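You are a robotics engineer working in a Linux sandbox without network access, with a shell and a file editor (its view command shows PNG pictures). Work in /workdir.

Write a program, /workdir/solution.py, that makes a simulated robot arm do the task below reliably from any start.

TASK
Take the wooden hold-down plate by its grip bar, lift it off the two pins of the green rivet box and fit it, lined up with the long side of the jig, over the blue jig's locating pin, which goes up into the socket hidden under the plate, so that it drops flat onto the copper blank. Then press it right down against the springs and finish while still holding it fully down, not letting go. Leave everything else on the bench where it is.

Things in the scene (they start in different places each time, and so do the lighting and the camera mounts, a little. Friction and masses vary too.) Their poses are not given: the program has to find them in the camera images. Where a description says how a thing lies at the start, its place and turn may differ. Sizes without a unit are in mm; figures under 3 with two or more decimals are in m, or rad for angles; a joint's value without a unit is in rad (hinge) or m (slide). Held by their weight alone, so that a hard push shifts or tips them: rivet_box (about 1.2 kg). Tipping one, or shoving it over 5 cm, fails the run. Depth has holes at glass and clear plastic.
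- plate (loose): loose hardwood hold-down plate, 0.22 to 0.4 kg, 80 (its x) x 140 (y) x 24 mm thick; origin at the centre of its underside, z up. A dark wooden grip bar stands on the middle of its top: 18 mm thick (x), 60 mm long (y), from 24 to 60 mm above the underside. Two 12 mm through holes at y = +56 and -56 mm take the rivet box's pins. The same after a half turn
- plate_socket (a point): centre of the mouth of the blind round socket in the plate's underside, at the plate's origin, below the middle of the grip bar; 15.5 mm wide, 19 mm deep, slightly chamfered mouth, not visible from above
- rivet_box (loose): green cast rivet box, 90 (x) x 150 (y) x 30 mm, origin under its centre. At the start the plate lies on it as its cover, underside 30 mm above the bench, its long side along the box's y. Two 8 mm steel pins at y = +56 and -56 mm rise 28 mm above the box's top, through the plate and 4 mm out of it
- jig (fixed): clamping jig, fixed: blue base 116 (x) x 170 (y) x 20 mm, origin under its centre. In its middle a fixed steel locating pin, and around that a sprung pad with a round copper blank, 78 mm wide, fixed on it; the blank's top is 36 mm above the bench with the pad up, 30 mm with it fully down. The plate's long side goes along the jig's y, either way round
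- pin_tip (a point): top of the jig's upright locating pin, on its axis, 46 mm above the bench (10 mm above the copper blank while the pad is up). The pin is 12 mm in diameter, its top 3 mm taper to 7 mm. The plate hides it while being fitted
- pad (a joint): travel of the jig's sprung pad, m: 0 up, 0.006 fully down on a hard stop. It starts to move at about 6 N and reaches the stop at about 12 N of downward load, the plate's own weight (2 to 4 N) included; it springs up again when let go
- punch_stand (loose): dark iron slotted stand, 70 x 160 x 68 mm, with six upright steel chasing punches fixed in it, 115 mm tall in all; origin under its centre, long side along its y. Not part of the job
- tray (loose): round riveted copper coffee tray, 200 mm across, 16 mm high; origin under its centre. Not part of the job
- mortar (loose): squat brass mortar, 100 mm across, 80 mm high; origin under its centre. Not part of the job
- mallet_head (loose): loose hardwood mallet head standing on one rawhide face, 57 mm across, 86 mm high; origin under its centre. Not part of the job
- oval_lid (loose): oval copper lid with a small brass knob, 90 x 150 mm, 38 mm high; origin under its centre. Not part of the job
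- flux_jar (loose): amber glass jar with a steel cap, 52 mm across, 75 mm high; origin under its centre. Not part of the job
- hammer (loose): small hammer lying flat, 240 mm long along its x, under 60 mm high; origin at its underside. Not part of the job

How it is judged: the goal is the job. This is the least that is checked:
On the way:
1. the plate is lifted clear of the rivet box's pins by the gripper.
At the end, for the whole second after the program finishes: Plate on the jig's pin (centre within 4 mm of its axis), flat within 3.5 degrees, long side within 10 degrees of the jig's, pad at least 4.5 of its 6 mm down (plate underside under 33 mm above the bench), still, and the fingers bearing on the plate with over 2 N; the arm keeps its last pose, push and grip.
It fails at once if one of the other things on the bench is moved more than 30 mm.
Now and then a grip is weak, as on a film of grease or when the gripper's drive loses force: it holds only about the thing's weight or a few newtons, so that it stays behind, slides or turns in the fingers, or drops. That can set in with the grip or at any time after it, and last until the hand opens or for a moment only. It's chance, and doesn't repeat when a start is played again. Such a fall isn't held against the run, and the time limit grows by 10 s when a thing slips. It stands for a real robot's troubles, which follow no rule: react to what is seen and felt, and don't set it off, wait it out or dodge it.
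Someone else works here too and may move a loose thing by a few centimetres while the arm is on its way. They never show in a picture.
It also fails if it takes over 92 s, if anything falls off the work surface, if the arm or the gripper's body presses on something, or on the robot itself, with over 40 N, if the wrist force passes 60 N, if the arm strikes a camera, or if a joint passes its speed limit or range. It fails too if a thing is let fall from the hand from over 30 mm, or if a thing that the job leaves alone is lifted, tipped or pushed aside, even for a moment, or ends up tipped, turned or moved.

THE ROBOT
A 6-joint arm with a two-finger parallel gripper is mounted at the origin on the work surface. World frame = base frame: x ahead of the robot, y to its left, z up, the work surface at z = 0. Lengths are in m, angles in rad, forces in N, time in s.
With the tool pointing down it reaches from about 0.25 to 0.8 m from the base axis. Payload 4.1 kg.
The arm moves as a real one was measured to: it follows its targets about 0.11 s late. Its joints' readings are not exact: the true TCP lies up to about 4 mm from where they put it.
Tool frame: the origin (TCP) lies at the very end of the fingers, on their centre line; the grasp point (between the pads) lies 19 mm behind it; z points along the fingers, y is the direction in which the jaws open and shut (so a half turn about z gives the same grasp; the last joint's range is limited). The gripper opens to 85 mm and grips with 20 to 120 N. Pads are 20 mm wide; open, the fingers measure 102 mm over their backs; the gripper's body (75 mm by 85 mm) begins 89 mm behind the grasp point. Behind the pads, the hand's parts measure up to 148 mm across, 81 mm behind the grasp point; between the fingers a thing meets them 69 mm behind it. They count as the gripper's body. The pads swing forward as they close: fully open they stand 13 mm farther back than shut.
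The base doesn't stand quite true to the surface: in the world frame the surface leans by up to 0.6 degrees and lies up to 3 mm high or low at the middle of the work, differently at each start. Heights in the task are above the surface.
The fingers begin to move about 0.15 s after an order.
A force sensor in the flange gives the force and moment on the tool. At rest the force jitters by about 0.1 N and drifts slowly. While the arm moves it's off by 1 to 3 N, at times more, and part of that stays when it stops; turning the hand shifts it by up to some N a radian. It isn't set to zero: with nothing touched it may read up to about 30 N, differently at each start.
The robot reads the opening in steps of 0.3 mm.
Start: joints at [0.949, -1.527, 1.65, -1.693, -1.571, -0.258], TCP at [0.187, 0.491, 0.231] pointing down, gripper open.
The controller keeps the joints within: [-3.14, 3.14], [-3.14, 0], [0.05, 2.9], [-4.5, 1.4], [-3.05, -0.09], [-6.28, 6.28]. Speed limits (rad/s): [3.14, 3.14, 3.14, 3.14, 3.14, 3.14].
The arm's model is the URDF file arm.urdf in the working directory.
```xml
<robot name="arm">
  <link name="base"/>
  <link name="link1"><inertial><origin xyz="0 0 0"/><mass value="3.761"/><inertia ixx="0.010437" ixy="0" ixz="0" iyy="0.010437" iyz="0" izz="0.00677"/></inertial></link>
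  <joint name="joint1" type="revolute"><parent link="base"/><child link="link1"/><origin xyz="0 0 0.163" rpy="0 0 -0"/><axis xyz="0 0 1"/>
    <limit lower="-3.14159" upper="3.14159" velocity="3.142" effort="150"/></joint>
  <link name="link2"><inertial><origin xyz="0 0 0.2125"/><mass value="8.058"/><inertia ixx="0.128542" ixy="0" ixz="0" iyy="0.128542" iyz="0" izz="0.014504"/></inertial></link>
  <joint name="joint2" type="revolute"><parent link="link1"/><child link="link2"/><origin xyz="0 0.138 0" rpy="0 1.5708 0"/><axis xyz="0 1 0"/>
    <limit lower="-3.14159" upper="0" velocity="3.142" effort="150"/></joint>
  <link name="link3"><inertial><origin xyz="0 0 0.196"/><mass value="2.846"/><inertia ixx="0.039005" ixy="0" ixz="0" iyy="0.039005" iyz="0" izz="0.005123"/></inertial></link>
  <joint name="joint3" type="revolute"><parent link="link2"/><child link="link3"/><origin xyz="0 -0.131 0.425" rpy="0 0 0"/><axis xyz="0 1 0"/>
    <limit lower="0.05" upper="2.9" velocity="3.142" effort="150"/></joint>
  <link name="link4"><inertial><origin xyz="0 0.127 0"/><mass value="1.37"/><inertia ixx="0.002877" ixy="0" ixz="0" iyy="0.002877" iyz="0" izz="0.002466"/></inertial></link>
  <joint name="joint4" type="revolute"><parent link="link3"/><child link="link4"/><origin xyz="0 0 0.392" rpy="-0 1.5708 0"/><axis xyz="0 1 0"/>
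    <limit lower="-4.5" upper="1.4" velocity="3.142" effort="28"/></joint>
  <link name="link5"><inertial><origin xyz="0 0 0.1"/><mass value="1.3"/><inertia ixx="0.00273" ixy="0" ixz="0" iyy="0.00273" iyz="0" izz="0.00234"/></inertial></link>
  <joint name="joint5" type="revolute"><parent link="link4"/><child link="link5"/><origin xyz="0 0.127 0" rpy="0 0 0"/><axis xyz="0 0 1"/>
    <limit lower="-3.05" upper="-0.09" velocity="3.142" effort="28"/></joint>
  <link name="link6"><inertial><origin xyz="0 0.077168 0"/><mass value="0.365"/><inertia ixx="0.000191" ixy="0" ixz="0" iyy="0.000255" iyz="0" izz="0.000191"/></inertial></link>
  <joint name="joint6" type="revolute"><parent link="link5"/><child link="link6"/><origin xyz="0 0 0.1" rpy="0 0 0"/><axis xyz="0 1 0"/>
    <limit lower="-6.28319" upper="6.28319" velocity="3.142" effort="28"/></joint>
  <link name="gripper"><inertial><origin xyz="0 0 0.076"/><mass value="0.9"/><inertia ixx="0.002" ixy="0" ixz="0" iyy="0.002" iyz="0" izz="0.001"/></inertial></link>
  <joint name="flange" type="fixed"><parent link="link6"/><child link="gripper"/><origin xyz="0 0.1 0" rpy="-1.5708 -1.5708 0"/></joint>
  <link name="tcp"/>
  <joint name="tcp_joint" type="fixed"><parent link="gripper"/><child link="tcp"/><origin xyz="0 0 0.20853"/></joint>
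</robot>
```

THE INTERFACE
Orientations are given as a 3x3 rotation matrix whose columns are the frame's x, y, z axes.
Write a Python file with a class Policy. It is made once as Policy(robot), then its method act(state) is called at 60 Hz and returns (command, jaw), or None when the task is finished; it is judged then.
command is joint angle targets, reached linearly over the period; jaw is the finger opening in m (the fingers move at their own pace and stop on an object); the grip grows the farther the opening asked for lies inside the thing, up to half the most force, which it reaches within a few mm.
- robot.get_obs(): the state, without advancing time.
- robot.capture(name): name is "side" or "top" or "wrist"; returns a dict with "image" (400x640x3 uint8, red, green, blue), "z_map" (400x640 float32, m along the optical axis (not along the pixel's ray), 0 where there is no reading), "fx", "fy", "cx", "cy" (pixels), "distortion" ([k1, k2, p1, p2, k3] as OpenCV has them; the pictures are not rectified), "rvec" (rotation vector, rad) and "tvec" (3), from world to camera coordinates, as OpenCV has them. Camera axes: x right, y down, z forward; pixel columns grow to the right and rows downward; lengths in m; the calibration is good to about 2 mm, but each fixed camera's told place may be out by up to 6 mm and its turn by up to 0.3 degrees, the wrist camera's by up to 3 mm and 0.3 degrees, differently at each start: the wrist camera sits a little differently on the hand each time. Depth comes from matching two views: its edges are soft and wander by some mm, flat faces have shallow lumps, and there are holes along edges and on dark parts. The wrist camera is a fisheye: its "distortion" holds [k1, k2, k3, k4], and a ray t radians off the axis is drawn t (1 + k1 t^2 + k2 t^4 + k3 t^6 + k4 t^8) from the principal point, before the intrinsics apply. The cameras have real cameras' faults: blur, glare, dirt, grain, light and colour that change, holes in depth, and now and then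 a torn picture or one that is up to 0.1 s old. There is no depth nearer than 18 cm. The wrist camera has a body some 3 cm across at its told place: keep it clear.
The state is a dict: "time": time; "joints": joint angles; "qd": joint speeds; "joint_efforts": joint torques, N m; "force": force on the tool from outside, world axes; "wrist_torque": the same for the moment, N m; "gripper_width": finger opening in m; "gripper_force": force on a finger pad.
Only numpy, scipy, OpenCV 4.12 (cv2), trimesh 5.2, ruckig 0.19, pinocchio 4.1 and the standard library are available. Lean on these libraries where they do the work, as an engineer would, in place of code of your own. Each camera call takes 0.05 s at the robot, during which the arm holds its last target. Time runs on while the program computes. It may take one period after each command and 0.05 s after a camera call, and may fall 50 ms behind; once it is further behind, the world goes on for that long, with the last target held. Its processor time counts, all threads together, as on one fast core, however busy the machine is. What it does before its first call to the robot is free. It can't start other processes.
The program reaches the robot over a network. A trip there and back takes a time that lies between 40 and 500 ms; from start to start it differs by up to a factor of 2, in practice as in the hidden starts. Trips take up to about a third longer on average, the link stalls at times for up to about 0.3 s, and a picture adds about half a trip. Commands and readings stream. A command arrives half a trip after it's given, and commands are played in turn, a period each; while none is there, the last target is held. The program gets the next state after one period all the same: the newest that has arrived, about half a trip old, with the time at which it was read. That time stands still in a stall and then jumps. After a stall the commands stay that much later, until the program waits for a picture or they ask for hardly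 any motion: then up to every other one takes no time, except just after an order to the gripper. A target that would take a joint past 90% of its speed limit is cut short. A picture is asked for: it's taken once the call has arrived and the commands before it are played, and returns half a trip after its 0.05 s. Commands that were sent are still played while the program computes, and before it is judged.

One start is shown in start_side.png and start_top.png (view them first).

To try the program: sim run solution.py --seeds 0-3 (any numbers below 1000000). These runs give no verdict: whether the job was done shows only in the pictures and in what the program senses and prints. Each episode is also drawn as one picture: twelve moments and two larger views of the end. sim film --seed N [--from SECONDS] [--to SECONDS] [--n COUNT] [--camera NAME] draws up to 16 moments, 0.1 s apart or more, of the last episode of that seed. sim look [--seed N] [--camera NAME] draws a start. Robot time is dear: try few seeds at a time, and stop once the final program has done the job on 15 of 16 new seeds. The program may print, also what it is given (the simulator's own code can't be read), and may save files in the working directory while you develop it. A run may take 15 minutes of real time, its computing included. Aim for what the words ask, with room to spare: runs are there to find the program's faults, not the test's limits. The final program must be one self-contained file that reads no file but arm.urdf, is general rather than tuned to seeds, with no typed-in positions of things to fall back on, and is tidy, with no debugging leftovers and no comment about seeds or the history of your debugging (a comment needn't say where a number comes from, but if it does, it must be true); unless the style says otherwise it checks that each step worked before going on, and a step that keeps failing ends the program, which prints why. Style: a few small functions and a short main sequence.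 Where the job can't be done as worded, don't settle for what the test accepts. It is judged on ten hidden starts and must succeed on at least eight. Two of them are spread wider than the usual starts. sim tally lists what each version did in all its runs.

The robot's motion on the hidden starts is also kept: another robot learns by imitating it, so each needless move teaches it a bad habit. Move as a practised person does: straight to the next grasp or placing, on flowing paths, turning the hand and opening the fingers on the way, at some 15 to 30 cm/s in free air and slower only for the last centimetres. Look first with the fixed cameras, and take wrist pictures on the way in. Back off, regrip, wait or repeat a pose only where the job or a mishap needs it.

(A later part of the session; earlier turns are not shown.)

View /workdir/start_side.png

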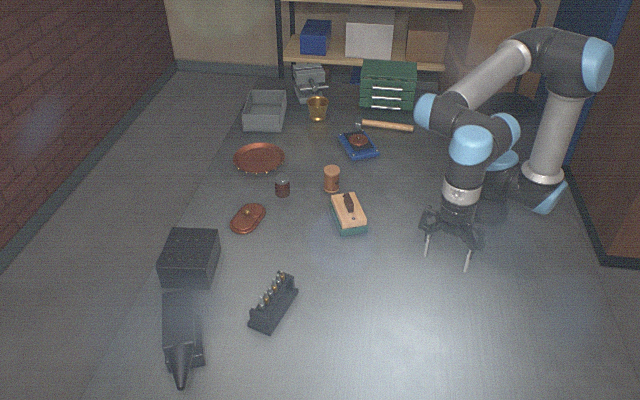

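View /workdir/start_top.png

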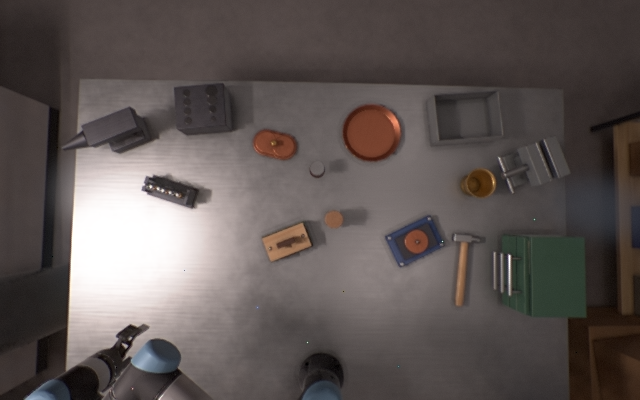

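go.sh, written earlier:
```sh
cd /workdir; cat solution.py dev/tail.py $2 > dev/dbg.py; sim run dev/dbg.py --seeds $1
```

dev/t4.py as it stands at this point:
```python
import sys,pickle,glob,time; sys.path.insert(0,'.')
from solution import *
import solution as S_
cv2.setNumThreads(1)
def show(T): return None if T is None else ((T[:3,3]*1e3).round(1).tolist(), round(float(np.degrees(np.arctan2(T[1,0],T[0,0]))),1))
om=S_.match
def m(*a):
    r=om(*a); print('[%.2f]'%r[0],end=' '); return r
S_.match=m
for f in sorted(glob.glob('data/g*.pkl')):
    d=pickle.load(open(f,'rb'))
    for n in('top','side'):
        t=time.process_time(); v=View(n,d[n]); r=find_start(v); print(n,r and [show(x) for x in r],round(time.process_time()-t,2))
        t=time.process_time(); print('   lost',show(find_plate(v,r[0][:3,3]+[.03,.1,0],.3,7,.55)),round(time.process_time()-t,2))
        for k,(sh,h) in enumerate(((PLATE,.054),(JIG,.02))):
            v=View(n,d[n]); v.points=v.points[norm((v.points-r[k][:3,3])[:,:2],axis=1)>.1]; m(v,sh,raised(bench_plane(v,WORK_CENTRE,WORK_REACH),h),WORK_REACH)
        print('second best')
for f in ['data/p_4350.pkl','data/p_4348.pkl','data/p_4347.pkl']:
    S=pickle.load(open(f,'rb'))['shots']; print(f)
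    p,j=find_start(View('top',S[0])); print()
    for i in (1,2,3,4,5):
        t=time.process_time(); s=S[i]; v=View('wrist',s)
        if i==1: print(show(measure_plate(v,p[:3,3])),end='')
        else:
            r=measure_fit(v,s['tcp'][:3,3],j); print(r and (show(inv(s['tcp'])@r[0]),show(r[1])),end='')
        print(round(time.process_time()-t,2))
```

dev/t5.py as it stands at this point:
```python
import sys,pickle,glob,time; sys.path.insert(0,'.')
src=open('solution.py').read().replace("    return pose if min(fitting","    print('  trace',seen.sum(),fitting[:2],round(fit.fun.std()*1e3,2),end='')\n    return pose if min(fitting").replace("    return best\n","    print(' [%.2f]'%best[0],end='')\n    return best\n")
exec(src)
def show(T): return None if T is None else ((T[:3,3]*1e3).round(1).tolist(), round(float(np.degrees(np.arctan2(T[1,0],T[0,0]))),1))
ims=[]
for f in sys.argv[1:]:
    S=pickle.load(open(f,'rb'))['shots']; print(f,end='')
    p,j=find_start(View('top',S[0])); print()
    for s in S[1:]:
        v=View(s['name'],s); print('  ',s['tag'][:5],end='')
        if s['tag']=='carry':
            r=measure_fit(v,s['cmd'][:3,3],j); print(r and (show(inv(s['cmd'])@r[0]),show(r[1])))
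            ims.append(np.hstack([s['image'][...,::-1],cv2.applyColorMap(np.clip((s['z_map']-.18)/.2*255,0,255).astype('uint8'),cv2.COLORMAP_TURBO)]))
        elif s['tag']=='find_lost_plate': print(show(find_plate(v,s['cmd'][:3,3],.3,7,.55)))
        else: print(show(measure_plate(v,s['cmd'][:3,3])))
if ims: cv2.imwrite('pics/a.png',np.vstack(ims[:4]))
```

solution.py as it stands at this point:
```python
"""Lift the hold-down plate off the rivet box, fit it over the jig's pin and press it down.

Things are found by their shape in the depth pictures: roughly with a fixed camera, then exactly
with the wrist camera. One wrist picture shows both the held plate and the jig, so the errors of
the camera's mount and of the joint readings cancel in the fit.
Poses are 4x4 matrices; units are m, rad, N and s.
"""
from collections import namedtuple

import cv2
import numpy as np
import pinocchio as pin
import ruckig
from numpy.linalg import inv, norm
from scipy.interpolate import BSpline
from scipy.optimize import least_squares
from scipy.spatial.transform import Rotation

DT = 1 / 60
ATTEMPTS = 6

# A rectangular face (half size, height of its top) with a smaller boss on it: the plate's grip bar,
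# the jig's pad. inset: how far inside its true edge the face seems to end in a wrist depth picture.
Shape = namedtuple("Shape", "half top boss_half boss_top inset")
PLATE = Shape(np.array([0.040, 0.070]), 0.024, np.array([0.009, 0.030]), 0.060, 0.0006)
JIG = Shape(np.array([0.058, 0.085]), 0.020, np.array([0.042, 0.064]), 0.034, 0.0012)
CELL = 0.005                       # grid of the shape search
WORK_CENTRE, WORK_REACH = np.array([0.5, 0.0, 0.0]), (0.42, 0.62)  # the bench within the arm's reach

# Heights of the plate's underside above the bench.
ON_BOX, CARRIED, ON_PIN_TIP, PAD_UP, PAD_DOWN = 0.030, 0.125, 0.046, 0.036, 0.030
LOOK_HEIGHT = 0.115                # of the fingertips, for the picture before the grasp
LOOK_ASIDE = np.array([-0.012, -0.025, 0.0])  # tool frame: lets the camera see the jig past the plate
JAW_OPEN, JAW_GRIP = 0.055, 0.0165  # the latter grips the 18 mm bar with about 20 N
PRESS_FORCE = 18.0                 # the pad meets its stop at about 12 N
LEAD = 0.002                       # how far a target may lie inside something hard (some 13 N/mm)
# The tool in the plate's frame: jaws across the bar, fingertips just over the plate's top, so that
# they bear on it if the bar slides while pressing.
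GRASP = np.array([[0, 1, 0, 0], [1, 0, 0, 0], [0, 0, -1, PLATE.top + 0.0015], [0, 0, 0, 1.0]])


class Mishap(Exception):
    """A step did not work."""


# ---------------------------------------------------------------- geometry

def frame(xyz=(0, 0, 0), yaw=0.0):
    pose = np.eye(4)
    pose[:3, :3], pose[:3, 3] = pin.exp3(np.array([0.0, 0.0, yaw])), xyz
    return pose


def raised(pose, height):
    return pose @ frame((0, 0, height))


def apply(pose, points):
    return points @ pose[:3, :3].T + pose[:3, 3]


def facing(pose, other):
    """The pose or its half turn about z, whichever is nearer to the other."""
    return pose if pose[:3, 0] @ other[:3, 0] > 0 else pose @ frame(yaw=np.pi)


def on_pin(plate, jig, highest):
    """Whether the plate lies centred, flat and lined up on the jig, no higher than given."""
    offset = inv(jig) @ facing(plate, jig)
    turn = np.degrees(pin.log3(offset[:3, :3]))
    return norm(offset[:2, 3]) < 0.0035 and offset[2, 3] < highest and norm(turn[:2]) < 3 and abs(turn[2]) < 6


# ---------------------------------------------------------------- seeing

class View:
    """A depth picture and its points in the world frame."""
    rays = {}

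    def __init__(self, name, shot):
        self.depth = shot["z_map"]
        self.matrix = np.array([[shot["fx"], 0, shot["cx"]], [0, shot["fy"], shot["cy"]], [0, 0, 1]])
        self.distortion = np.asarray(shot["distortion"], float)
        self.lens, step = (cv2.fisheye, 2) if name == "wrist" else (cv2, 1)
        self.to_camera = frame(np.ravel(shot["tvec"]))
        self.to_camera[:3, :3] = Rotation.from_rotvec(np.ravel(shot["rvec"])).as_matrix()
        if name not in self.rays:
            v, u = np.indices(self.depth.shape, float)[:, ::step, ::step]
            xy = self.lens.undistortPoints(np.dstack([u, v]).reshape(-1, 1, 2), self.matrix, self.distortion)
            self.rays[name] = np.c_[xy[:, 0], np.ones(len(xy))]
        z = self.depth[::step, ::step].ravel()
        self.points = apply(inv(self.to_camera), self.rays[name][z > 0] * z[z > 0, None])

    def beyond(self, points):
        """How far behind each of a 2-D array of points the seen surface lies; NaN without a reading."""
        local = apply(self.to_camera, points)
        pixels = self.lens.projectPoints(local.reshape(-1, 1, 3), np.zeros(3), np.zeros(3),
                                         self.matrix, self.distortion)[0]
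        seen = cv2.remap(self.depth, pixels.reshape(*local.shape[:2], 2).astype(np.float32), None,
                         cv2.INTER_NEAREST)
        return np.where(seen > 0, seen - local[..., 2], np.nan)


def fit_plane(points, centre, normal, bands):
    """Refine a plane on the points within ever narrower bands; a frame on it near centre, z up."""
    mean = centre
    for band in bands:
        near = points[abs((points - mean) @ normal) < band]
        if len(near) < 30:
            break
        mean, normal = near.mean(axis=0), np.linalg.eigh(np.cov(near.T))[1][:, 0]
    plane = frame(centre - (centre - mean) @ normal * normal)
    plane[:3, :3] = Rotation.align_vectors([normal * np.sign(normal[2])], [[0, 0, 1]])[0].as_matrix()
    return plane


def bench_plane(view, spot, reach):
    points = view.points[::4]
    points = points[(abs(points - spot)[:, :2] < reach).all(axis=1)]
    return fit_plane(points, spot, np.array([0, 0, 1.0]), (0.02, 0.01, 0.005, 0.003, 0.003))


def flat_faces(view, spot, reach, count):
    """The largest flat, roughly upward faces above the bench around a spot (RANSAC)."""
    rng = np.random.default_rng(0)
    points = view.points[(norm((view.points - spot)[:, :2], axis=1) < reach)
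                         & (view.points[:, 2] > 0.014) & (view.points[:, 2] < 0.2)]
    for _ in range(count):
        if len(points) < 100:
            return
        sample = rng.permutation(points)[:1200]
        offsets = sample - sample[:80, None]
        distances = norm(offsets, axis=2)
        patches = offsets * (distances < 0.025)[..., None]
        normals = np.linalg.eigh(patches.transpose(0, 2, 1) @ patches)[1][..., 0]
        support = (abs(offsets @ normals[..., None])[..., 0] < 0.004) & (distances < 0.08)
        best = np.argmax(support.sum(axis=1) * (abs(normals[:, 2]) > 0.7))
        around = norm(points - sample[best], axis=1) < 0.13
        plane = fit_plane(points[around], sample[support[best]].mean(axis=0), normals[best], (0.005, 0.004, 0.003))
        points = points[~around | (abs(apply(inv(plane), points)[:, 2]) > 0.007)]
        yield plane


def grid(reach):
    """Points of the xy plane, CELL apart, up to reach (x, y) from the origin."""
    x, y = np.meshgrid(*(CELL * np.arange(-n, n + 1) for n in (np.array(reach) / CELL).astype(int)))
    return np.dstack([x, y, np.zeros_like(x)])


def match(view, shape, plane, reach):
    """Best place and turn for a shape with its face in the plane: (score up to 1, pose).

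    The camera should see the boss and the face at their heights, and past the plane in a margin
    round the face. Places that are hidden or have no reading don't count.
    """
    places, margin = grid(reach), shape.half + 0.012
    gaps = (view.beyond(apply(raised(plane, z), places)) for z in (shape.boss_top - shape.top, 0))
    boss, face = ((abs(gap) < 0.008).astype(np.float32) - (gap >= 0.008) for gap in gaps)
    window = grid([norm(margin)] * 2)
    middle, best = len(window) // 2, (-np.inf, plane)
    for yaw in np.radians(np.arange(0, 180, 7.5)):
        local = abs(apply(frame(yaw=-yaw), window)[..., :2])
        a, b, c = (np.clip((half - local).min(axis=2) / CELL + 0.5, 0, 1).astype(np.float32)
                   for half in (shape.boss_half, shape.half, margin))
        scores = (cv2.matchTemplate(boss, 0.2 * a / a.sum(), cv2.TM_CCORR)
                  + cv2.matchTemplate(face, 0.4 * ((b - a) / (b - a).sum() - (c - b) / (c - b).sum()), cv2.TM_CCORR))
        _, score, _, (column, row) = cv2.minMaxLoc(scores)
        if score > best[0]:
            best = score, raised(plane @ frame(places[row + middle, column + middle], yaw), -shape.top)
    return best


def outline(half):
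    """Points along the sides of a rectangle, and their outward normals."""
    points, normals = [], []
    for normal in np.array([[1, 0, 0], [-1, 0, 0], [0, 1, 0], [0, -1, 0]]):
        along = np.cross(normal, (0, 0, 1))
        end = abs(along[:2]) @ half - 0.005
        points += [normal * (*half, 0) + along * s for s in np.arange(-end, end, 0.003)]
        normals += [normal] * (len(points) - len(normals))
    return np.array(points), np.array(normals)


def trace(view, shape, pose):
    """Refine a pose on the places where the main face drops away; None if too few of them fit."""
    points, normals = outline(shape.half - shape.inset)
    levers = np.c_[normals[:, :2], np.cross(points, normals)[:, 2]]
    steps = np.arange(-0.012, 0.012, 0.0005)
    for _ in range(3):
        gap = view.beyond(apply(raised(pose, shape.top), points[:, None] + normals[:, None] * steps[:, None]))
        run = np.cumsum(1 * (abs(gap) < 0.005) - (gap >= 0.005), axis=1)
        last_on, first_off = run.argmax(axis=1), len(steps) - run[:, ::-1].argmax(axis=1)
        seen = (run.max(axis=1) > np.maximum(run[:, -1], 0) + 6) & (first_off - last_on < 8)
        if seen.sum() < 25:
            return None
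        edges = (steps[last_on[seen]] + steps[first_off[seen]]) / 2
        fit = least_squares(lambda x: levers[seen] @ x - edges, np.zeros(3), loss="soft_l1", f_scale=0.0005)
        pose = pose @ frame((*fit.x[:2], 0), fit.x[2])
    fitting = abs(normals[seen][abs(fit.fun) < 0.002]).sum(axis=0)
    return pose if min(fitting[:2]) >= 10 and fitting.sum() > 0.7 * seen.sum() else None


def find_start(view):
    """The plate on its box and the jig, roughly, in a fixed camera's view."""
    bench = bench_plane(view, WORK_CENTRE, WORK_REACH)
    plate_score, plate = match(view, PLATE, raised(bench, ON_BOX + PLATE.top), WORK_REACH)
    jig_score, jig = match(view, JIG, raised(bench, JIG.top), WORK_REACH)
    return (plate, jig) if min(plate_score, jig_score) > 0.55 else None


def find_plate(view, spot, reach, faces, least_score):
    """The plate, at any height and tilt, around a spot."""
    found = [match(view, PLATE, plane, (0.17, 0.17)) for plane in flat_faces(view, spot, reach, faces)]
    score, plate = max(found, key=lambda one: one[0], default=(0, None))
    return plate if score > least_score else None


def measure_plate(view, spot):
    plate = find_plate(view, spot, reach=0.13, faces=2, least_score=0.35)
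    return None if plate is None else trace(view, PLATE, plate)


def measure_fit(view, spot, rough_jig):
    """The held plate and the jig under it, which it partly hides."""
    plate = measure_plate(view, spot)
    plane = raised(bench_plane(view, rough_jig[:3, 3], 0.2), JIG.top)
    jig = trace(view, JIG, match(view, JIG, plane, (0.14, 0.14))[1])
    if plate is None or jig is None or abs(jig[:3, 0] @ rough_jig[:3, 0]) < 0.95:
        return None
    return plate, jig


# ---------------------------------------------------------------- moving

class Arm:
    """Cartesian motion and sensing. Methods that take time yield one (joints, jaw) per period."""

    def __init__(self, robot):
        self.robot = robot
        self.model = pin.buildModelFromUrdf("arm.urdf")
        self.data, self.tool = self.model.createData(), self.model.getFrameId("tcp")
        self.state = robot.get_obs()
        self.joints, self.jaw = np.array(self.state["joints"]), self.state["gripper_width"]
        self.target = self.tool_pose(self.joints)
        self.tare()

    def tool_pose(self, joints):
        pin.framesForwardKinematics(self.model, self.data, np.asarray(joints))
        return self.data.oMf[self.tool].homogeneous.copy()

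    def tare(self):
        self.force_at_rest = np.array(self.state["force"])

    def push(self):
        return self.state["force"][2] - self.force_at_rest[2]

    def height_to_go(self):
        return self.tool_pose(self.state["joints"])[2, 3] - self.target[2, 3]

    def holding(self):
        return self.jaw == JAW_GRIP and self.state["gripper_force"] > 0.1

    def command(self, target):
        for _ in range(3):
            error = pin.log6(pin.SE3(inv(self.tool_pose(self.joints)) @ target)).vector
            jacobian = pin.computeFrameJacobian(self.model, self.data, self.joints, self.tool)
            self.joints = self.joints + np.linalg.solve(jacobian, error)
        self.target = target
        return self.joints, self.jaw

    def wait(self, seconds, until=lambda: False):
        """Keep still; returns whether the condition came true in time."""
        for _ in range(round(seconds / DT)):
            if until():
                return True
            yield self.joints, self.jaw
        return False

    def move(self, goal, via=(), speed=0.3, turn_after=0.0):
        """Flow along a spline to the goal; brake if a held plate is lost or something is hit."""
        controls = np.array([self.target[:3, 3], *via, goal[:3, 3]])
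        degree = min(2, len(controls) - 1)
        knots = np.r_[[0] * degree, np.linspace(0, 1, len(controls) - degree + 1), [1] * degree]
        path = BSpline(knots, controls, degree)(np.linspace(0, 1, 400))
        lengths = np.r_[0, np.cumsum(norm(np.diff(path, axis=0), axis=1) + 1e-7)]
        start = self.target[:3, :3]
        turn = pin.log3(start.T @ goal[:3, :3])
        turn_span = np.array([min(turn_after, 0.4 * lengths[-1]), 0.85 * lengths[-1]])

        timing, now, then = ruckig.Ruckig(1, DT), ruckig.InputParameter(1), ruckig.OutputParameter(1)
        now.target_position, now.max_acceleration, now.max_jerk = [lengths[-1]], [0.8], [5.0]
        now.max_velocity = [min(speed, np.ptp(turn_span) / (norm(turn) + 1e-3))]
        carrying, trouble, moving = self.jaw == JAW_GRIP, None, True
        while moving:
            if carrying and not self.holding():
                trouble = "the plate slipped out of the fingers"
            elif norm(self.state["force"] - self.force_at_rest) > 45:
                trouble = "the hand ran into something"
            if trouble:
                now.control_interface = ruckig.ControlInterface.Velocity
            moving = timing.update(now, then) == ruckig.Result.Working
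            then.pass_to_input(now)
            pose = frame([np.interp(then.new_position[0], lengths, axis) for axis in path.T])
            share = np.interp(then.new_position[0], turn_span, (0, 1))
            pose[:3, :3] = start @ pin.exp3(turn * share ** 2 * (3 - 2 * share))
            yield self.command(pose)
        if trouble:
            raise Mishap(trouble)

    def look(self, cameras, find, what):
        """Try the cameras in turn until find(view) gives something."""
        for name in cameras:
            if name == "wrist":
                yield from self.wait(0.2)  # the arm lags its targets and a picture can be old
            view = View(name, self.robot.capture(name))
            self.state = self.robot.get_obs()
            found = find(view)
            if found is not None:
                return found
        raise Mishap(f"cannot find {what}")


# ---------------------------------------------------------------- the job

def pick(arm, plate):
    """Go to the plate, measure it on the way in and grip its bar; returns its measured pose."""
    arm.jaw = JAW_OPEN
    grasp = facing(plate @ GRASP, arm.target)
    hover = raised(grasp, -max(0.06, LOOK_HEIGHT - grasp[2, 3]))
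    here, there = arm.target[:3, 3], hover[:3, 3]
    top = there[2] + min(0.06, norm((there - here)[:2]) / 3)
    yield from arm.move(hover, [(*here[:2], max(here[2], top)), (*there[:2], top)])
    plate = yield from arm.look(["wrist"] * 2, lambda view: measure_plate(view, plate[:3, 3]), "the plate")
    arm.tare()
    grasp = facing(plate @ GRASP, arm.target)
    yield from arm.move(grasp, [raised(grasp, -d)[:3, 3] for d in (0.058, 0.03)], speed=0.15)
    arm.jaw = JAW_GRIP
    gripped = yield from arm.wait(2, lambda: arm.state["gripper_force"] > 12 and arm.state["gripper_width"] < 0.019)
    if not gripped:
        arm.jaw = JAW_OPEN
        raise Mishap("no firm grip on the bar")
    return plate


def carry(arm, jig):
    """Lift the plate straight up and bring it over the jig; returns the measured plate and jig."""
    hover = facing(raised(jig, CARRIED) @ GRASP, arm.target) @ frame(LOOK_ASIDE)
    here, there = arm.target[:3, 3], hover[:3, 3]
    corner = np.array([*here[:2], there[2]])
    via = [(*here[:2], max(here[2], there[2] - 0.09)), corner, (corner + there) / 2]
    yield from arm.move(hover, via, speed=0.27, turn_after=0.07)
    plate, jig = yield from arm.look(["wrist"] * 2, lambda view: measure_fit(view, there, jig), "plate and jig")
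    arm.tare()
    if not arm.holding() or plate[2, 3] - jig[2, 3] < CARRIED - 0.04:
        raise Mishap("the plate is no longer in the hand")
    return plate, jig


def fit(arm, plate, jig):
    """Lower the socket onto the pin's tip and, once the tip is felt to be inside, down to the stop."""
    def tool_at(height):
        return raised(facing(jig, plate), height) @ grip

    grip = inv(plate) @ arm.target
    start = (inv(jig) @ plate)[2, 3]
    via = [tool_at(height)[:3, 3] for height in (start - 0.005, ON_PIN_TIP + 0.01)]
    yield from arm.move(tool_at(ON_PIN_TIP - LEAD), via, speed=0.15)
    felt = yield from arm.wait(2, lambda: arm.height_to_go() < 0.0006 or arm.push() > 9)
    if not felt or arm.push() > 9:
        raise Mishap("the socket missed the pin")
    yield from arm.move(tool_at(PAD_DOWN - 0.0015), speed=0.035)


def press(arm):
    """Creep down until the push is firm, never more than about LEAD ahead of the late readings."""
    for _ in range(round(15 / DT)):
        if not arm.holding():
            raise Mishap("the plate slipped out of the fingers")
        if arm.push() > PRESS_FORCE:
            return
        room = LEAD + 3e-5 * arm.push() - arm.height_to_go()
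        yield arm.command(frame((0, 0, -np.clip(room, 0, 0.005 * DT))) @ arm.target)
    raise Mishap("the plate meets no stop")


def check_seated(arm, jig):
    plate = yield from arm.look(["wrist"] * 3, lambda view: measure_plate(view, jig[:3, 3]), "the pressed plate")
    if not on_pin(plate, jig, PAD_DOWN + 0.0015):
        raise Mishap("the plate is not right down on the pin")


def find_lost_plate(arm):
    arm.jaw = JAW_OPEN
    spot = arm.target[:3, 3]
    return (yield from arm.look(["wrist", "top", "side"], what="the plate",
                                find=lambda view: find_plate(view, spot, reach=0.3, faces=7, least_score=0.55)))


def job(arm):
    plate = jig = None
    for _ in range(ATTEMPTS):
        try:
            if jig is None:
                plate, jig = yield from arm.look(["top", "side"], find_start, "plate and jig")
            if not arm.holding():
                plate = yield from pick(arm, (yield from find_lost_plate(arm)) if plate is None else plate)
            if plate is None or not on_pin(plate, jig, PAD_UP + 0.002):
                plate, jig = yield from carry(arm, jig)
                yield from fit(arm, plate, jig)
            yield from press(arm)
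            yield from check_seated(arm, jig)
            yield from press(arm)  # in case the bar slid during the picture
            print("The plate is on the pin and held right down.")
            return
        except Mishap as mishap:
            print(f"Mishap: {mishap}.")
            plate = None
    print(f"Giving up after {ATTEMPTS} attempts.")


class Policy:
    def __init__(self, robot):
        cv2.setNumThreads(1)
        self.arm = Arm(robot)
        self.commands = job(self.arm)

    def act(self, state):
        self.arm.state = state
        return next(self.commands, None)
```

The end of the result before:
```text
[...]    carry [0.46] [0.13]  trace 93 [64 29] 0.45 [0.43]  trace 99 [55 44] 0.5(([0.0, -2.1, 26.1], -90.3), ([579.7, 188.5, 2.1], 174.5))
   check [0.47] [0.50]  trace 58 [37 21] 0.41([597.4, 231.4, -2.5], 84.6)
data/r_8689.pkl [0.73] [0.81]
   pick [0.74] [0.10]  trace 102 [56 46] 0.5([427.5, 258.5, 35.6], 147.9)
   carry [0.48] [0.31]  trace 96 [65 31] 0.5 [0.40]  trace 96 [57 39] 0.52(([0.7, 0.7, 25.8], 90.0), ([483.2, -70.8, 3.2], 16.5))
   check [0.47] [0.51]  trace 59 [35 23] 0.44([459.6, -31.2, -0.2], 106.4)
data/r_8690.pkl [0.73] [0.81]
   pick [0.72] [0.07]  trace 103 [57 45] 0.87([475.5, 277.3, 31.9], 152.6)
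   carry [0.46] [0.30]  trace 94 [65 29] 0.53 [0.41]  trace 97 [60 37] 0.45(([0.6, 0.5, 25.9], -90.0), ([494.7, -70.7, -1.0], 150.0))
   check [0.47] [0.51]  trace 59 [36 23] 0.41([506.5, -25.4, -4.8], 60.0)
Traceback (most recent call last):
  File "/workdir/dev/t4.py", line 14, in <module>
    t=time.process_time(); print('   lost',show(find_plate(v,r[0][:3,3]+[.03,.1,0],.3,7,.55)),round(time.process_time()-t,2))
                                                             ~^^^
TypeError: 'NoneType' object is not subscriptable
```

```bash
cd /workdir; python3 - <<'E'
s=open('solution.py').read()
s=s.replace('''    def beyond(self, points):
        """How far behind each of a 2-D array of points the seen surface lies; NaN without a reading."""''','''    def drop(self, points):
        """How much lower than each of a 2-D array of points the surface seen there lies; NaN if none."""''')
s=s.replace("return np.where(seen > 0, seen - local[..., 2], np.nan)","return np.where(seen > 0, (seen / local[..., 2] - 1) * (self.height - points[..., 2]), np.nan)")
s=s.replace("        if name not in self.rays:","        self.height = inv(self.to_camera)[2, 3]\n        if name not in self.rays:")
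s=s.replace("view.beyond","view.drop")
a=s.index("    The camera should see the boss"); b=s.index("    window = grid")
s=s[:a]+'''    The camera should see the boss and the face at their heights, and past the plane in a margin
    round the face. Places without a reading, or hidden by something far above, don't count.
    """
    places, margin = grid(reach), shape.half + 0.012
    on_boss, on_face = (view.drop(apply(raised(plane, z), places)) for z in (shape.boss_top - shape.top, 0))
    boss, face = (np.select([drop > 0.008, drop > -0.008, drop > -0.06], [-1, 1, -0.5]) for drop in (on_boss, on_face))
    outside = np.select([on_face > 0.008, on_face > -0.008], [1, -1])
    votes = np.dstack([0.2 * boss, 0.4 * face, 0.4 * outside]).astype(np.float32)
'''+s[b:]
a=s.index("        a, b, c = ("); b=s.index("        _, score, _, (column")
s=s[:a]+'''        filled = [np.clip((half - local).min(axis=2) / CELL + 0.5, 0, 1) for half in (shape.boss_half, shape.half, margin)]
        zones = np.diff(np.dstack(filled), axis=2, prepend=0)
        scores = cv2.matchTemplate(votes, (zones / zones.sum(axis=(0, 1))).astype(np.float32), cv2.TM_CCORR)
'''+s[b:]
open('solution.py','w').write(s)
t=open('dev/t4.py').read()
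t=t.replace("v=View(n,d[n]); v.points=v.points[norm((v.points-r[k][:3,3])[:,:2],axis=1)>.1];","v=View(n,d[n]); z=v.depth.copy(); kk=z>0; zz=z[kk]; zz[norm((v.points-r[k][:3,3])[:,:2],axis=1)<.1]=0; z[kk]=zz; v.depth=z;")
open('dev/t4.py','w').write(t)
E
export OMP_NUM_THREADS=1 OPENBLAS_NUM_THREADS=1; python3 dev/t4.py;  python3 dev/t5.py data/r_*.pkl
```

```text
[0.75] [0.78] top [([444.7, -225.0, 30.9], 7.5), ([520.0, 125.0, 1.3], 157.5)] 0.47
[0.34] [0.72] [0.08] [-0.04] [0.01] [0.18] [0.10]    lost ([443.8, -224.2, 32.0], 7.5) 0.41
[0.27] [0.13] second best
[0.57] [0.69] side [([444.7, -219.9, 30.7], 7.5), ([515.0, 130.0, 0.5], 157.5)] 0.42
[0.43] [0.14] [0.31] [0.19] [0.01] [0.14] [0.24]    lost None 0.4
[0.24] [0.14] second best
[0.72] [0.80] top [([440.0, 264.8, 36.2], 150.0), ([490.0, -65.0, 4.0], 15.0)] 0.43
[0.74] [0.33] [-0.03] [-0.04] [0.02] [-0.02] [-0.01]    lost ([439.7, 263.6, 35.1], 150.0) 0.41
[0.18] [0.14] second best
[0.65] [0.55] side None 0.42
data/r_8686.pkl [0.75] [0.78]
   pick [0.72] [0.09]  trace 109 [64 45] 0.4([441.1, -221.2, 27.5], 6.3)
   carry [0.47] [0.28]  trace 93 [63 30] 0.53 [0.41]  trace 101 [62 39] 0.44(([0.5, -0.0, 25.8], -90.4), ([513.5, 127.6, -0.9], 157.1))
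   check [0.45] [0.41]  trace 93 [63 29] 0.43([514.2, 127.9, 29.4], 157.1)
data/r_8687.pkl [0.74] [0.79]
   pick [0.73] [0.09]  trace 112 [68 44] 0.46([405.2, -142.9, 32.6], 31.8)
   carry [0.48] [0.13]  trace 93 [64 29] 0.46 [0.43]  trace 100 [55 45] 0.48(([-0.1, -2.1, 26.1], -90.3), ([579.7, 188.1, 2.1], 174.6))
   carry [0.46] [0.13]  trace 93 [64 29] 0.45 [0.42]  trace 100 [54 46] 0.47(([-0.0, -2.1, 26.1], -90.3), ([579.8, 188.4, 2.1], 174.6))
   check [0.46] [0.41]  trace 93 [64 29] 0.35([580.7, 188.5, 32.0], 174.4)
data/r_8689.pkl [0.72] [0.80]
   pick [0.73] [0.10]  trace 102 [56 46] 0.53([427.4, 258.5, 35.6], 147.8)
   carry [0.48] [0.29]  trace 96 [65 31] 0.5 [0.39]  trace 96 [56 40] 0.53(([0.7, 0.7, 25.8], 90.0), ([483.2, -70.8, 3.2], 16.6))
   check [0.47] [0.41]  trace 96 [65 31] 0.37([484.5, -71.1, 33.6], 16.6)
data/r_8690.pkl [0.72] [0.80]
   pick [0.71] [0.07]  trace 103 [57 45] 0.86([475.5, 277.3, 31.9], 152.6)
   carry [0.46] [0.29]  trace 94 [65 29] 0.52 [0.41]  trace 100 [60 40] 0.46(([0.6, 0.5, 25.9], -90.0), ([494.7, -70.8, -1.0], 150.0))
   check [0.46] [0.42]  trace 95 [65 29] 0.47([495.3, -71.2, 29.0], 150.0)
Traceback (most recent call last):
  File "/workdir/dev/t4.py", line 14, in <module>
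    t=time.process_time(); print('   lost',show(find_plate(v,r[0][:3,3]+[.03,.1,0],.3,7,.55)),round(time.process_time()-t,2))
                                                             ~^^^
TypeError: 'NoneType' object is not subscriptable
```

```bash
cd /workdir; python3 - <<'E'
s=open('solution.py').read()
s=s.replace("    votes = np.dstack([0.2 * boss, 0.4 * face, 0.4 * outside]).astype(np.float32)","    votes = np.float32([0.2 * boss, 0.4 * face, 0.4 * outside])")
a=s.index("        filled = ["); b=s.index("        _, score, _, (column")
s=s[:a]+'''        filled = np.float32([np.clip((half - local).min(axis=2) / CELL + 0.5, 0, 1)
                             for half in (np.zeros(2) - CELL, shape.boss_half, shape.half, margin)])
        scores = sum(cv2.matchTemplate(vote, zone / zone.sum(), cv2.TM_CCORR)
                     for vote, zone in zip(votes, np.diff(filled, axis=0)))
'''+s[b:]
s=s.replace('''        filled = np.float32([np.clip((half - local).min(axis=2) / CELL + 0.5, 0, 1)
                             for half in (np.zeros(2) - CELL, shape.boss_half, shape.half, margin)])
        scores = sum(cv2.matchTemplate(vote, zone / zone.sum(), cv2.TM_CCORR)
                     for vote, zone in zip(votes, np.diff(filled, axis=0)))
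''','''        filled = [np.clip((half - local).min(axis=2) / CELL + 0.5, 0, 1) for half in (shape.boss_half, shape.half, margin)]
        zones = np.float32(np.diff(filled, axis=0, prepend=0))
        scores = sum(cv2.matchTemplate(vote, zone / zone.sum(), cv2.TM_CCORR) for vote, zone in zip(votes, zones))
''')
s=s.replace('''    points = view.points[(norm((view.points - spot)[:, :2], axis=1) < reach)
                         & (view.points[:, 2] > 0.014) & (view.points[:, 2] < 0.2)]
''','''    points = view.points[(abs(view.points - spot) < reach).all(axis=1)]
''')
s=s.replace('"""The largest flat, roughly upward faces above the bench around a spot (RANSAC)."""','"""The largest flat, roughly upward faces within reach (x, y, z) of a spot, by RANSAC."""')
s=s.replace("> 0.55 else None","> 0.45 else None")
s=s.replace('"""The plate, at any height and tilt, around a spot."""','"""The plate, level or tilted, with its top within reach of a spot."""')
a=s.index("def measure_plate"); b=s.index("    plane = raised(bench_plane(view, rough_jig")
s=s[:a]+'''def measure_plate(view, expected):
    """The plate's exact pose, a few centimetres at most from the expected one."""
    plate = find_plate(view, raised(expected, PLATE.top)[:3, 3], (0.13, 0.13, 0.03), faces=2, least_score=0.3)
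    return None if plate is None else trace(view, PLATE, plate)


def measure_fit(view, expected_plate, rough_jig):
    """The held plate and the jig under it, which it partly hides."""
    plate = measure_plate(view, expected_plate)
'''+s[b:]
s=s.replace("measure_plate(view, plate[:3, 3])","measure_plate(view, plate)")
s=s.replace('''    plate, jig = yield from arm.look(["wrist"] * 2, lambda view: measure_fit(view, there, jig), "plate and jig")
    arm.tare()
    if not arm.holding() or plate[2, 3] - jig[2, 3] < CARRIED - 0.04:
        raise Mishap("the plate is no longer in the hand")
    return plate, jig
''','''    held = raised(hover @ inv(GRASP), -0.01)  # the bar can only have slid downwards
    plate, jig = yield from arm.look(["wrist"] * 2, lambda view: measure_fit(view, held, jig), "the held plate and jig")
    arm.tare()
    return plate, jig
''')
s=s.replace('''    plate = yield from arm.look(["wrist"] * 3, lambda view: measure_plate(view, jig[:3, 3]), "the pressed plate")''','''    expected = raised(jig, PAD_UP)
    plate = yield from arm.look(["wrist"] * 3, lambda view: measure_plate(view, expected), "the pressed plate")''')
a=s.index("def find_lost_plate"); b=s.index("def job")
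s=s[:a]+'''def find_lost_plate(arm):
    def find(view):
        return find_plate(view, (*arm.target[:2, 3], 0.11), (0.3, 0.3, 0.095), faces=7, least_score=0.48)

    arm.jaw = JAW_OPEN
    return (yield from arm.look(["wrist", "top", "side"], find, "the plate"))


'''+s[b:]
open('solution.py','w').write(s)
t=open('dev/t4.py').read()
t=t.replace("find_plate(v,r[0][:3,3]+[.03,.1,0],.3,7,.55)","find_plate(v,r[0][:3,3]*[1,1,0]+[.03,.1,.11],(.3,.3,.095),7,.48)").replace("measure_plate(v,p[:3,3])","measure_plate(v,p)").replace("measure_fit(v,s['tcp'][:3,3],j)","measure_fit(v,s['tcp']@inv(GRASP),j)")
open('dev/t4.py','w').write(t)
t=open('dev/t5.py').read()
t=t.replace("measure_fit(v,s['cmd'][:3,3],j)","measure_fit(v,raised(s['cmd']@inv(GRASP),-.01),j)").replace("find_plate(v,s['cmd'][:3,3],.3,7,.55)","find_plate(v,(*s['cmd'][:2,3],.11),(.3,.3,.095),7,.48)").replace("measure_plate(v,s['cmd'][:3,3])","measure_plate(v,raised(s['cmd']@inv(GRASP),-.06) if s['tag']=='pick' else raised(j,PAD_UP+.003))")
open('dev/t5.py','w').write(t)
E
export OMP_NUM_THREADS=1 OPENBLAS_NUM_THREADS=1; python3 dev/t4.py;  python3 dev/t5.py data/r_*.pkl
```

```text
[0.75] [0.78] top [([444.7, -225.0, 30.9], 7.5), ([520.0, 125.0, 1.3], 157.5)] 0.24
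[0.36] [0.65] [0.15] [-0.03] [0.07] [0.16] [-0.01]    lost ([445.2, -223.9, 32.1], 7.5) 0.41
[0.27] [0.13] second best
[0.57] [0.69] side [([444.7, -219.9, 30.7], 7.5), ([515.0, 130.0, 0.5], 157.5)] 0.19
[0.43] [0.39] [0.13] [0.21] [0.10] [0.01] [0.05]    lost None 0.4
[0.24] [0.14] second best
[0.72] [0.80] top [([440.0, 264.8, 36.2], 150.0), ([490.0, -65.0, 4.0], 15.0)] 0.17
[0.75] [0.34] [0.34] [0.04] [-0.04] [-0.01] [0.01]    lost ([438.3, 261.6, 35.3], 150.0) 0.41
[0.18] [0.14] second best
[0.65] [0.55] side [([425.1, 264.8, 25.8], 150.0), ([485.0, -74.9, -7.1], 15.0)] 0.2
[0.28] [0.34] [0.02] [0.01] [0.14] [0.04] [0.05]    lost None 0.42
[0.25] [0.21] second best
[0.72] [0.80] top [([484.8, 279.8, 32.2], 150.0), ([505.0, -70.0, -0.1], 150.0)] 0.17
[0.67] [0.40] [0.26] [0.07] [-0.03] [0.17] [0.06]    lost ([483.2, 282.7, 31.4], 150.0) 0.42
[0.17] [0.14] second best
[0.63] [0.58] side [([489.8, 289.8, 23.7], 150.0), ([510.1, -64.9, -9.1], 150.0)] 0.17
[0.65] [0.29] [0.02] [0.13] [-0.00] [0.03] [0.09]    lost ([490.4, 289.0, 25.4], 150.0) 0.41
[0.22] [0.20] second best
[0.74] [0.79] top [([405.2, -130.1, 28.2], 30.0), ([580.0, 200.0, -1.9], 172.5)] 0.17
[0.27] [0.72] [0.04] [-0.00] [0.13] [-0.02] [0.15]    lost ([404.9, -129.2, 28.1], 30.0) 0.4
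[0.21] [0.14] second best
[0.62] [0.67] side [([405.3, -134.9, 29.2], 30.0), ([580.0, 190.0, -3.1], 172.5)] 0.17
[0.26] [0.52] [0.10] [0.05] [0.17] [0.05] [0.19]    lost ([403.9, -133.3, 32.7], 29.9) 0.41
[0.27] [0.21] second best
data/p_4350.pkl
[0.72] [0.80] 
[0.71] [0.02] ([427.3, 258.5, 35.6], 147.5)0.14
[0.48] [0.11] [0.37] (([2.5, 0.8, 30.4], 89.6), ([483.8, -70.8, 3.4], 16.4))0.2
[0.50] [0.11] [0.38] (([2.5, 0.7, 30.3], 89.6), ([483.8, -70.9, 3.4], 16.4))0.19
[0.49] [0.09] [0.23] (([2.5, 0.7, 30.3], 89.6), ([484.3, -70.6, 3.8], 16.5))0.2
[0.50] [0.10] [0.24] (([2.8, 0.4, 30.3], 89.6), ([484.2, -70.4, 3.6], 16.6))0.2
data/p_4348.pkl
[0.74] [0.79] 
[0.74] [0.14] ([405.3, -142.9, 32.6], 31.7)0.13
[0.48] [0.11] [0.39] (([1.7, -2.0, 30.6], -90.2), ([580.1, 188.6, 2.1], 174.5))0.2
[0.48] [0.11] [0.40] (([1.8, -1.9, 30.5], -90.5), ([580.1, 188.6, 2.1], 174.4))0.2
[0.49] [0.08] [0.19] None0.2
[0.48] [0.11] [0.19] None0.2
data/p_4347.pkl
[0.72] [0.80] 
[0.75] [0.12] ([475.4, 277.3, 31.9], 152.4)0.13
[0.49] [0.12] [0.39] (([1.5, 0.6, 30.4], -89.6), ([495.1, -70.7, -1.0], 150.2))0.2
[0.49] [0.11] [0.40] (([1.7, 0.7, 30.4], -89.7), ([494.9, -70.5, -1.0], 150.1))0.2
[0.51] [0.10] [0.22] (([1.7, 0.7, 30.3], -89.8), ([495.4, -70.2, -0.7], 150.0))0.2
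[0.50] [0.09] [0.23] (([1.7, 0.3, 30.3], -89.9), ([495.1, -70.2, -0.9], 150.0))0.18
data/r_8686.pkl [0.75] [0.78]
   pick [0.74] [0.27]  trace 110 [64 46] 0.42([441.0, -221.1, 27.5], 6.2)
   carry [0.45] [0.10]  trace 93 [63 30] 0.53 [0.41]  trace 101 [62 39] 0.44(([0.5, -0.0, 25.8], -90.4), ([513.5, 127.6, -0.9], 157.1))
   check [0.45] [0.15]  trace 93 [63 29] 0.43([514.2, 127.9, 29.4], 157.1)
data/r_8687.pkl [0.74] [0.79]
   pick [0.72] [0.01]  trace 111 [67 44] 0.46([405.3, -142.9, 32.6], 31.8)
   carry [0.43] [0.12]  trace 93 [64 29] 0.46 [0.43]  trace 100 [55 45] 0.48(([-0.1, -2.1, 26.1], -90.3), ([579.7, 188.1, 2.1], 174.6))
   carry [0.44] [0.12]  trace 93 [64 29] 0.45 [0.42]  trace 100 [54 46] 0.47(([0.0, -2.1, 26.1], -90.3), ([579.8, 188.4, 2.1], 174.6))
   check [0.45] [0.11]  trace 93 [64 29] 0.35([580.7, 188.5, 32.0], 174.3)
data/r_8689.pkl [0.72] [0.80]
   pick [0.73] [0.13]  trace 102 [56 46] 0.52([427.5, 258.5, 35.6], 147.9)
   carry [0.49] [0.12]  trace 96 [65 31] 0.5 [0.39]  trace 96 [56 40] 0.53(([0.7, 0.7, 25.8], 90.0), ([483.2, -70.8, 3.2], 16.6))
   check [0.47] [0.13]  trace 96 [65 31] 0.37([484.5, -71.1, 33.6], 16.6)
data/r_8690.pkl [0.72] [0.80]
   pick [0.71] [0.04]  trace 103 [57 45] 0.86([475.6, 277.2, 31.9], 152.6)
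   carry [0.47] [0.13]  trace 94 [65 29] 0.5 [0.41]  trace 100 [60 40] 0.46(([0.6, 0.5, 25.9], -90.0), ([494.7, -70.8, -1.0], 150.0))
   check [0.48] [0.12]  trace 95 [65 30] 0.45([495.3, -71.3, 29.0], 149.9)
```

```bash
cd /workdir; python3 - <<'E'
s=open('solution.py').read()
a=s.index("    arm.jaw = JAW_GRIP\n    gripped"); b=s.index("def carry")
s=s[:a]+'''    yield from grip_bar(arm)
    return plate


def grip_bar(arm):
    """Close on the bar, and once more if the grip feels weak."""
    for _ in range(2):
        arm.jaw = JAW_GRIP
        yield from arm.wait(2, lambda: arm.state["gripper_width"] < 0.019)
        if (yield from arm.wait(0.4, lambda: arm.state["gripper_force"] > 12)):
            return
        arm.jaw = JAW_OPEN
        yield from arm.wait(2, lambda: arm.state["gripper_width"] > 0.022)
    raise Mishap("no firm grip on the bar")


'''+s[b:]
a=s.index("def find_lost_plate"); b=s.index("def job")
s=s[:a]+'''def find_lost_plate(arm):
    """Open the hand and look down from above the place where it last held the plate."""
    def find(view):
        return find_plate(view, (*lookout[:2, 3], 0.11), (0.3, 0.3, 0.095), faces=7, least_score=0.48)

    arm.jaw = JAW_OPEN
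    lookout = arm.target.copy()
    lookout[:3, 3] = *arm.tool_pose(arm.joints_last_holding)[:2, 3], SEARCH_HEIGHT
    yield from arm.move(lookout, [(*arm.target[:2, 3], SEARCH_HEIGHT)])
    return (yield from arm.look(["wrist", "top", "side"], find, "the plate"))


'''+s[b:]
s=s.replace("LOOK_HEIGHT = 0.115                # of the fingertips, for the picture before the grasp\n","# Heights of the fingertips for the picture before a grasp, and when the plate is lost.\nLOOK_HEIGHT, SEARCH_HEIGHT = 0.115, 0.18\n")
s=s.replace('''        self.target = self.tool_pose(self.joints)
        self.tare()
''','''        self.target = self.tool_pose(self.joints)
        self.joints_last_holding = self.joints
        self.tare()

    def sense(self, state):
        self.state = state
        if self.holding():
            self.joints_last_holding = state["joints"]
''')
s=s.replace("        self.arm.state = state\n","        self.arm.sense(state)\n").replace("            self.state = self.robot.get_obs()\n            found","            self.sense(self.robot.get_obs())\n            found")
open('solution.py','w').write(s)
E
bash dev/go.sh 10-17 | grep -v drawn
```

```text
seed 10: ran (12.19 s, 0.37 s of it while the program computed)
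  peaks (forces smoothed over 0.04 s; joint_speed as a share of its limit): {'wrist_N': 17.98, 'joint_speed': 0.6}
  printed:
    5.24 pick done; F [-0.5 -0.4  3.8] grip 22.2 at [591.7  81.3  31.8] yaw 156.6 tilt 0.6 moved [ 6.5  6.5 -0. ] yaw -0.9 tilt 0.5
    7.67 carry done; F [0. 0. 0.] grip 23.6 inhand [ 1.  -2.1 26. ] yaw 89.8 tilt 0.1 jig moved [-5.8 -0.9  0.5] yaw 1.7 tilt 0.6
    9.68 fit done; F [ 0.2 -0.2  0.2] grip 23.6
    10.00 press done; F [-3.5  1.3 18.5] grip 25.8
       final [ 0.5 -0.5 30. ] yaw -0.1 tilt 0.1
    10.68 check_seated done; F [-3.9  1.3 21.1] grip 25.8
    10.68 press done; F [-3.9  1.3 21.1] grip 25.8
    The plate is on the pin and held right down.
    pid 12009 shots 4
seed 11: ran (12.73 s, 0.38 s of it while the program computed)
  peaks (forces smoothed over 0.04 s; joint_speed as a share of its limit): {'wrist_N': 25.53, 'joint_speed': 0.24}
  printed:
    4.90 pick done; F [-0.4 -0.8  1.4] grip 18.5 at [590.7 196.6  28.1] yaw 148.3 tilt 0.7 moved [-4.3 -4.1  0.8] yaw -1.7 tilt 0.4
    8.27 carry done; F [0. 0. 0.] grip 23.2 inhand [ 0.9  1.2 25.8] yaw -90.2 tilt 0.1 jig moved [-1.9 -0.3 -1.3] yaw -2.4 tilt 0.1
    10.28 fit done; F [ 0.1 -0.6  0.7] grip 23.2
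    10.58 press done; F [-3.4  3.7 22.7] grip 25.6
       final [-0.7  0.6 29.7] yaw -0.1 tilt 0.0
    11.22 check_seated done; F [-3.7  3.8 27.7] grip 25.8
    11.22 press done; F [-3.7  3.8 27.7] grip 25.8
    The plate is on the pin and held right down.
    pid 12007 shots 4
seed 12: ran (13.89 s, 0.42 s of it while the program computed)
  peaks (forces smoothed over 0.04 s; joint_speed as a share of its limit): {'wrist_N': 18.95, 'joint_speed': 0.25}
  printed:
    6.12 pick done; F [-0.3 -0.7 -0.9] grip 17.2 at [ 546.1 -231.1   35.7] yaw 158.7 tilt 0.5 moved [2.9 2.4 9.1] yaw 1.2 tilt 0.7
    9.23 carry done; F [0. 0. 0.] grip 22.2 inhand [ 0.6 -0.4 25.9] yaw -90.1 tilt 0.1 jig moved [1.2 4.2 7.8] yaw -3.3 tilt 0.6
    11.24 fit done; F [0.3 0.1 0.5] grip 22.2
    11.61 press done; F [-3.6  0.4 18.5] grip 24.1
       final [-0.7 -0.4 30.1] yaw 0.0 tilt 0.0
    12.34 check_seated done; F [-3.7  0.1 21.3] grip 24.4
    12.34 press done; F [-3.7  0.1 21.3] grip 24.4
    The plate is on the pin and held right down.
    pid 12008 shots 4
seed 13: ran (12.31 s, 0.43 s of it while the program computed)
  peaks (forces smoothed over 0.04 s; joint_speed as a share of its limit): {'wrist_N': 23.01, 'joint_speed': 0.37}
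  printed:
    5.48 pick done; F [-1.  -0.1  1.4] grip 18.0 at [570.3 -49.5  32.4] yaw 164.4 tilt 0.3 moved [ 3.4  5.5 -0.3] yaw -0.6 tilt 0.3
    7.89 carry done; F [0. 0. 0.] grip 22.6 inhand [ 0.4  1.7 25.8] yaw -90.0 tilt 0.1 jig moved [ 2.   8.2 -0.2] yaw 3.8 tilt 0.3
    9.85 fit done; F [-0.3  0.5  0.7] grip 22.6
    10.15 press done; F [-4.5 -0.4 20.2] grip 24.6
       final [-0.5 -0.5 30. ] yaw -0.0 tilt 0.1
    10.79 check_seated done; F [-6.3 -0.7 25.2] grip 25.1
    10.79 press done; F [-6.3 -0.7 25.2] grip 25.1
    The plate is on the pin and held right down.
    pid 12010 shots 4
seed 14: ran (13.24 s, 0.36 s of it while the program computed)
  peaks (forces smoothed over 0.04 s; joint_speed as a share of its limit): {'wrist_N': 19.36, 'joint_speed': 0.39}
  printed:
    5.90 pick done; F [ 0.7 -1.5 -0.3] grip 18.2 at [ 572.5 -158.4   32.3] yaw 25.7 tilt 0.4 moved [-3.5 -2.4  3.3] yaw 3.2 tilt 0.4
    8.59 carry done; F [0. 0. 0.] grip 23.0 inhand [ 0.2  0.6 25.8] yaw 90.0 tilt 0.1 jig moved [ 0.1 -5.3  3.8] yaw 0.6 tilt 0.3
    10.58 fit done; F [0.8 0.3 0.6] grip 23.0
    10.95 press done; F [-2.8  0.5 19. ] grip 25.0
       final [ 0.9 -0.  30.3] yaw -0.0 tilt 0.0
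    11.68 check_seated done; F [-3.8  0.2 21.7] grip 25.2
    11.68 press done; F [-3.8  0.2 21.7] grip 25.2
    The plate is on the pin and held right down.
    pid 12766 shots 4
seed 15: ran (12.88 s, 0.35 s of it while the program computed)
  peaks (forces smoothed over 0.04 s; joint_speed as a share of its limit): {'wrist_N': 28.5, 'joint_speed': 0.26}
  printed:
    4.45 pick done; F [ 1.2 -1.1  0.1] grip 17.4 at [512.7 361.4  33.8] yaw 149.4 tilt 0.1 moved [ 2.8 -0.3  0.7] yaw -0.6 tilt 0.7
    8.09 carry done; F [0. 0. 0.] grip 22.2 inhand [ 1.2 -3.  26. ] yaw -89.7 tilt 0.1 jig moved [4.4 5.5 2.1] yaw -2.3 tilt 0.5
    10.07 fit done; F [ 0.7 -0.5  1.1] grip 22.2
    10.72 press done; F [-3.1  1.9 18.5] grip 23.8
       final [-0.7  0.5 29.6] yaw 0.2 tilt 0.3
    11.38 check_seated done; F [-6.8  3.8 30.6] grip 24.8
    11.38 press done; F [-6.8  3.8 30.6] grip 24.8
    The plate is on the pin and held right down.
    pid 12770 shots 4
seed 16: ran (13.43 s, 0.33 s of it while the program computed)
  peaks (forces smoothed over 0.04 s; joint_speed as a share of its limit): {'wrist_N': 21.77, 'joint_speed': 0.33}
  printed:
    5.97 pick done; F [0.1 0.3 0.2] grip 17.6 at [ 498.  -370.    37.3] yaw 170.1 tilt 0.6 moved [1.9 0.6 1.9] yaw -2.4 tilt 0.3
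    9.32 carry done; F [0. 0. 0.] grip 22.5 inhand [ 0.8 -0.6 25.7] yaw 90.1 tilt 0.1 jig moved [ 0.7 -0.4  3.4] yaw 2.5 tilt 0.1
    11.22 fit done; F [-1.6  0.5  7.9] grip 23.3
    11.43 press done; F [-4.8  0.1 24.7] grip 25.3
       final [ 0.8 -0.3 30.4] yaw 0.1 tilt 0.1
    11.97 check_seated done; F [-5.2 -0.3 23.8] grip 24.7
    11.97 press done; F [-5.2 -0.3 23.8] grip 24.7
    The plate is on the pin and held right down.
    pid 12821 shots 4
seed 17: ran (11.94 s, 0.38 s of it while the program computed)
  peaks (forces smoothed over 0.04 s; joint_speed as a share of its limit): {'wrist_N': 23.3, 'joint_speed': 0.29}
  printed:
    4.82 pick done; F [ 0.7 -0.4  0.8] grip 17.3 at [578.6 182.6  36.2] yaw 171.5 tilt 0.2 moved [-3.8  1.5  3.9] yaw -1.0 tilt 0.5
    7.52 carry done; F [0. 0. 0.] grip 22.1 inhand [ 0.6 -0.4 25.9] yaw 90.0 tilt 0.1 jig moved [ 1.3 -3.6  3.3] yaw 0.8 tilt 0.2
    9.51 fit done; F [-0.6 -0.1  0.6] grip 22.1
    9.79 press done; F [-4.4  2.2 23.6] grip 24.6
       final [ 0.8 -0.6 29.9] yaw 0.1 tilt 0.0
    10.42 check_seated done; F [-4.4  2.1 26.6] grip 24.4
    10.42 press done; F [-4.4  2.1 26.6] grip 24.4
    The plate is on the pin and held right down.
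    pid 12901 shots 4
8 run
```

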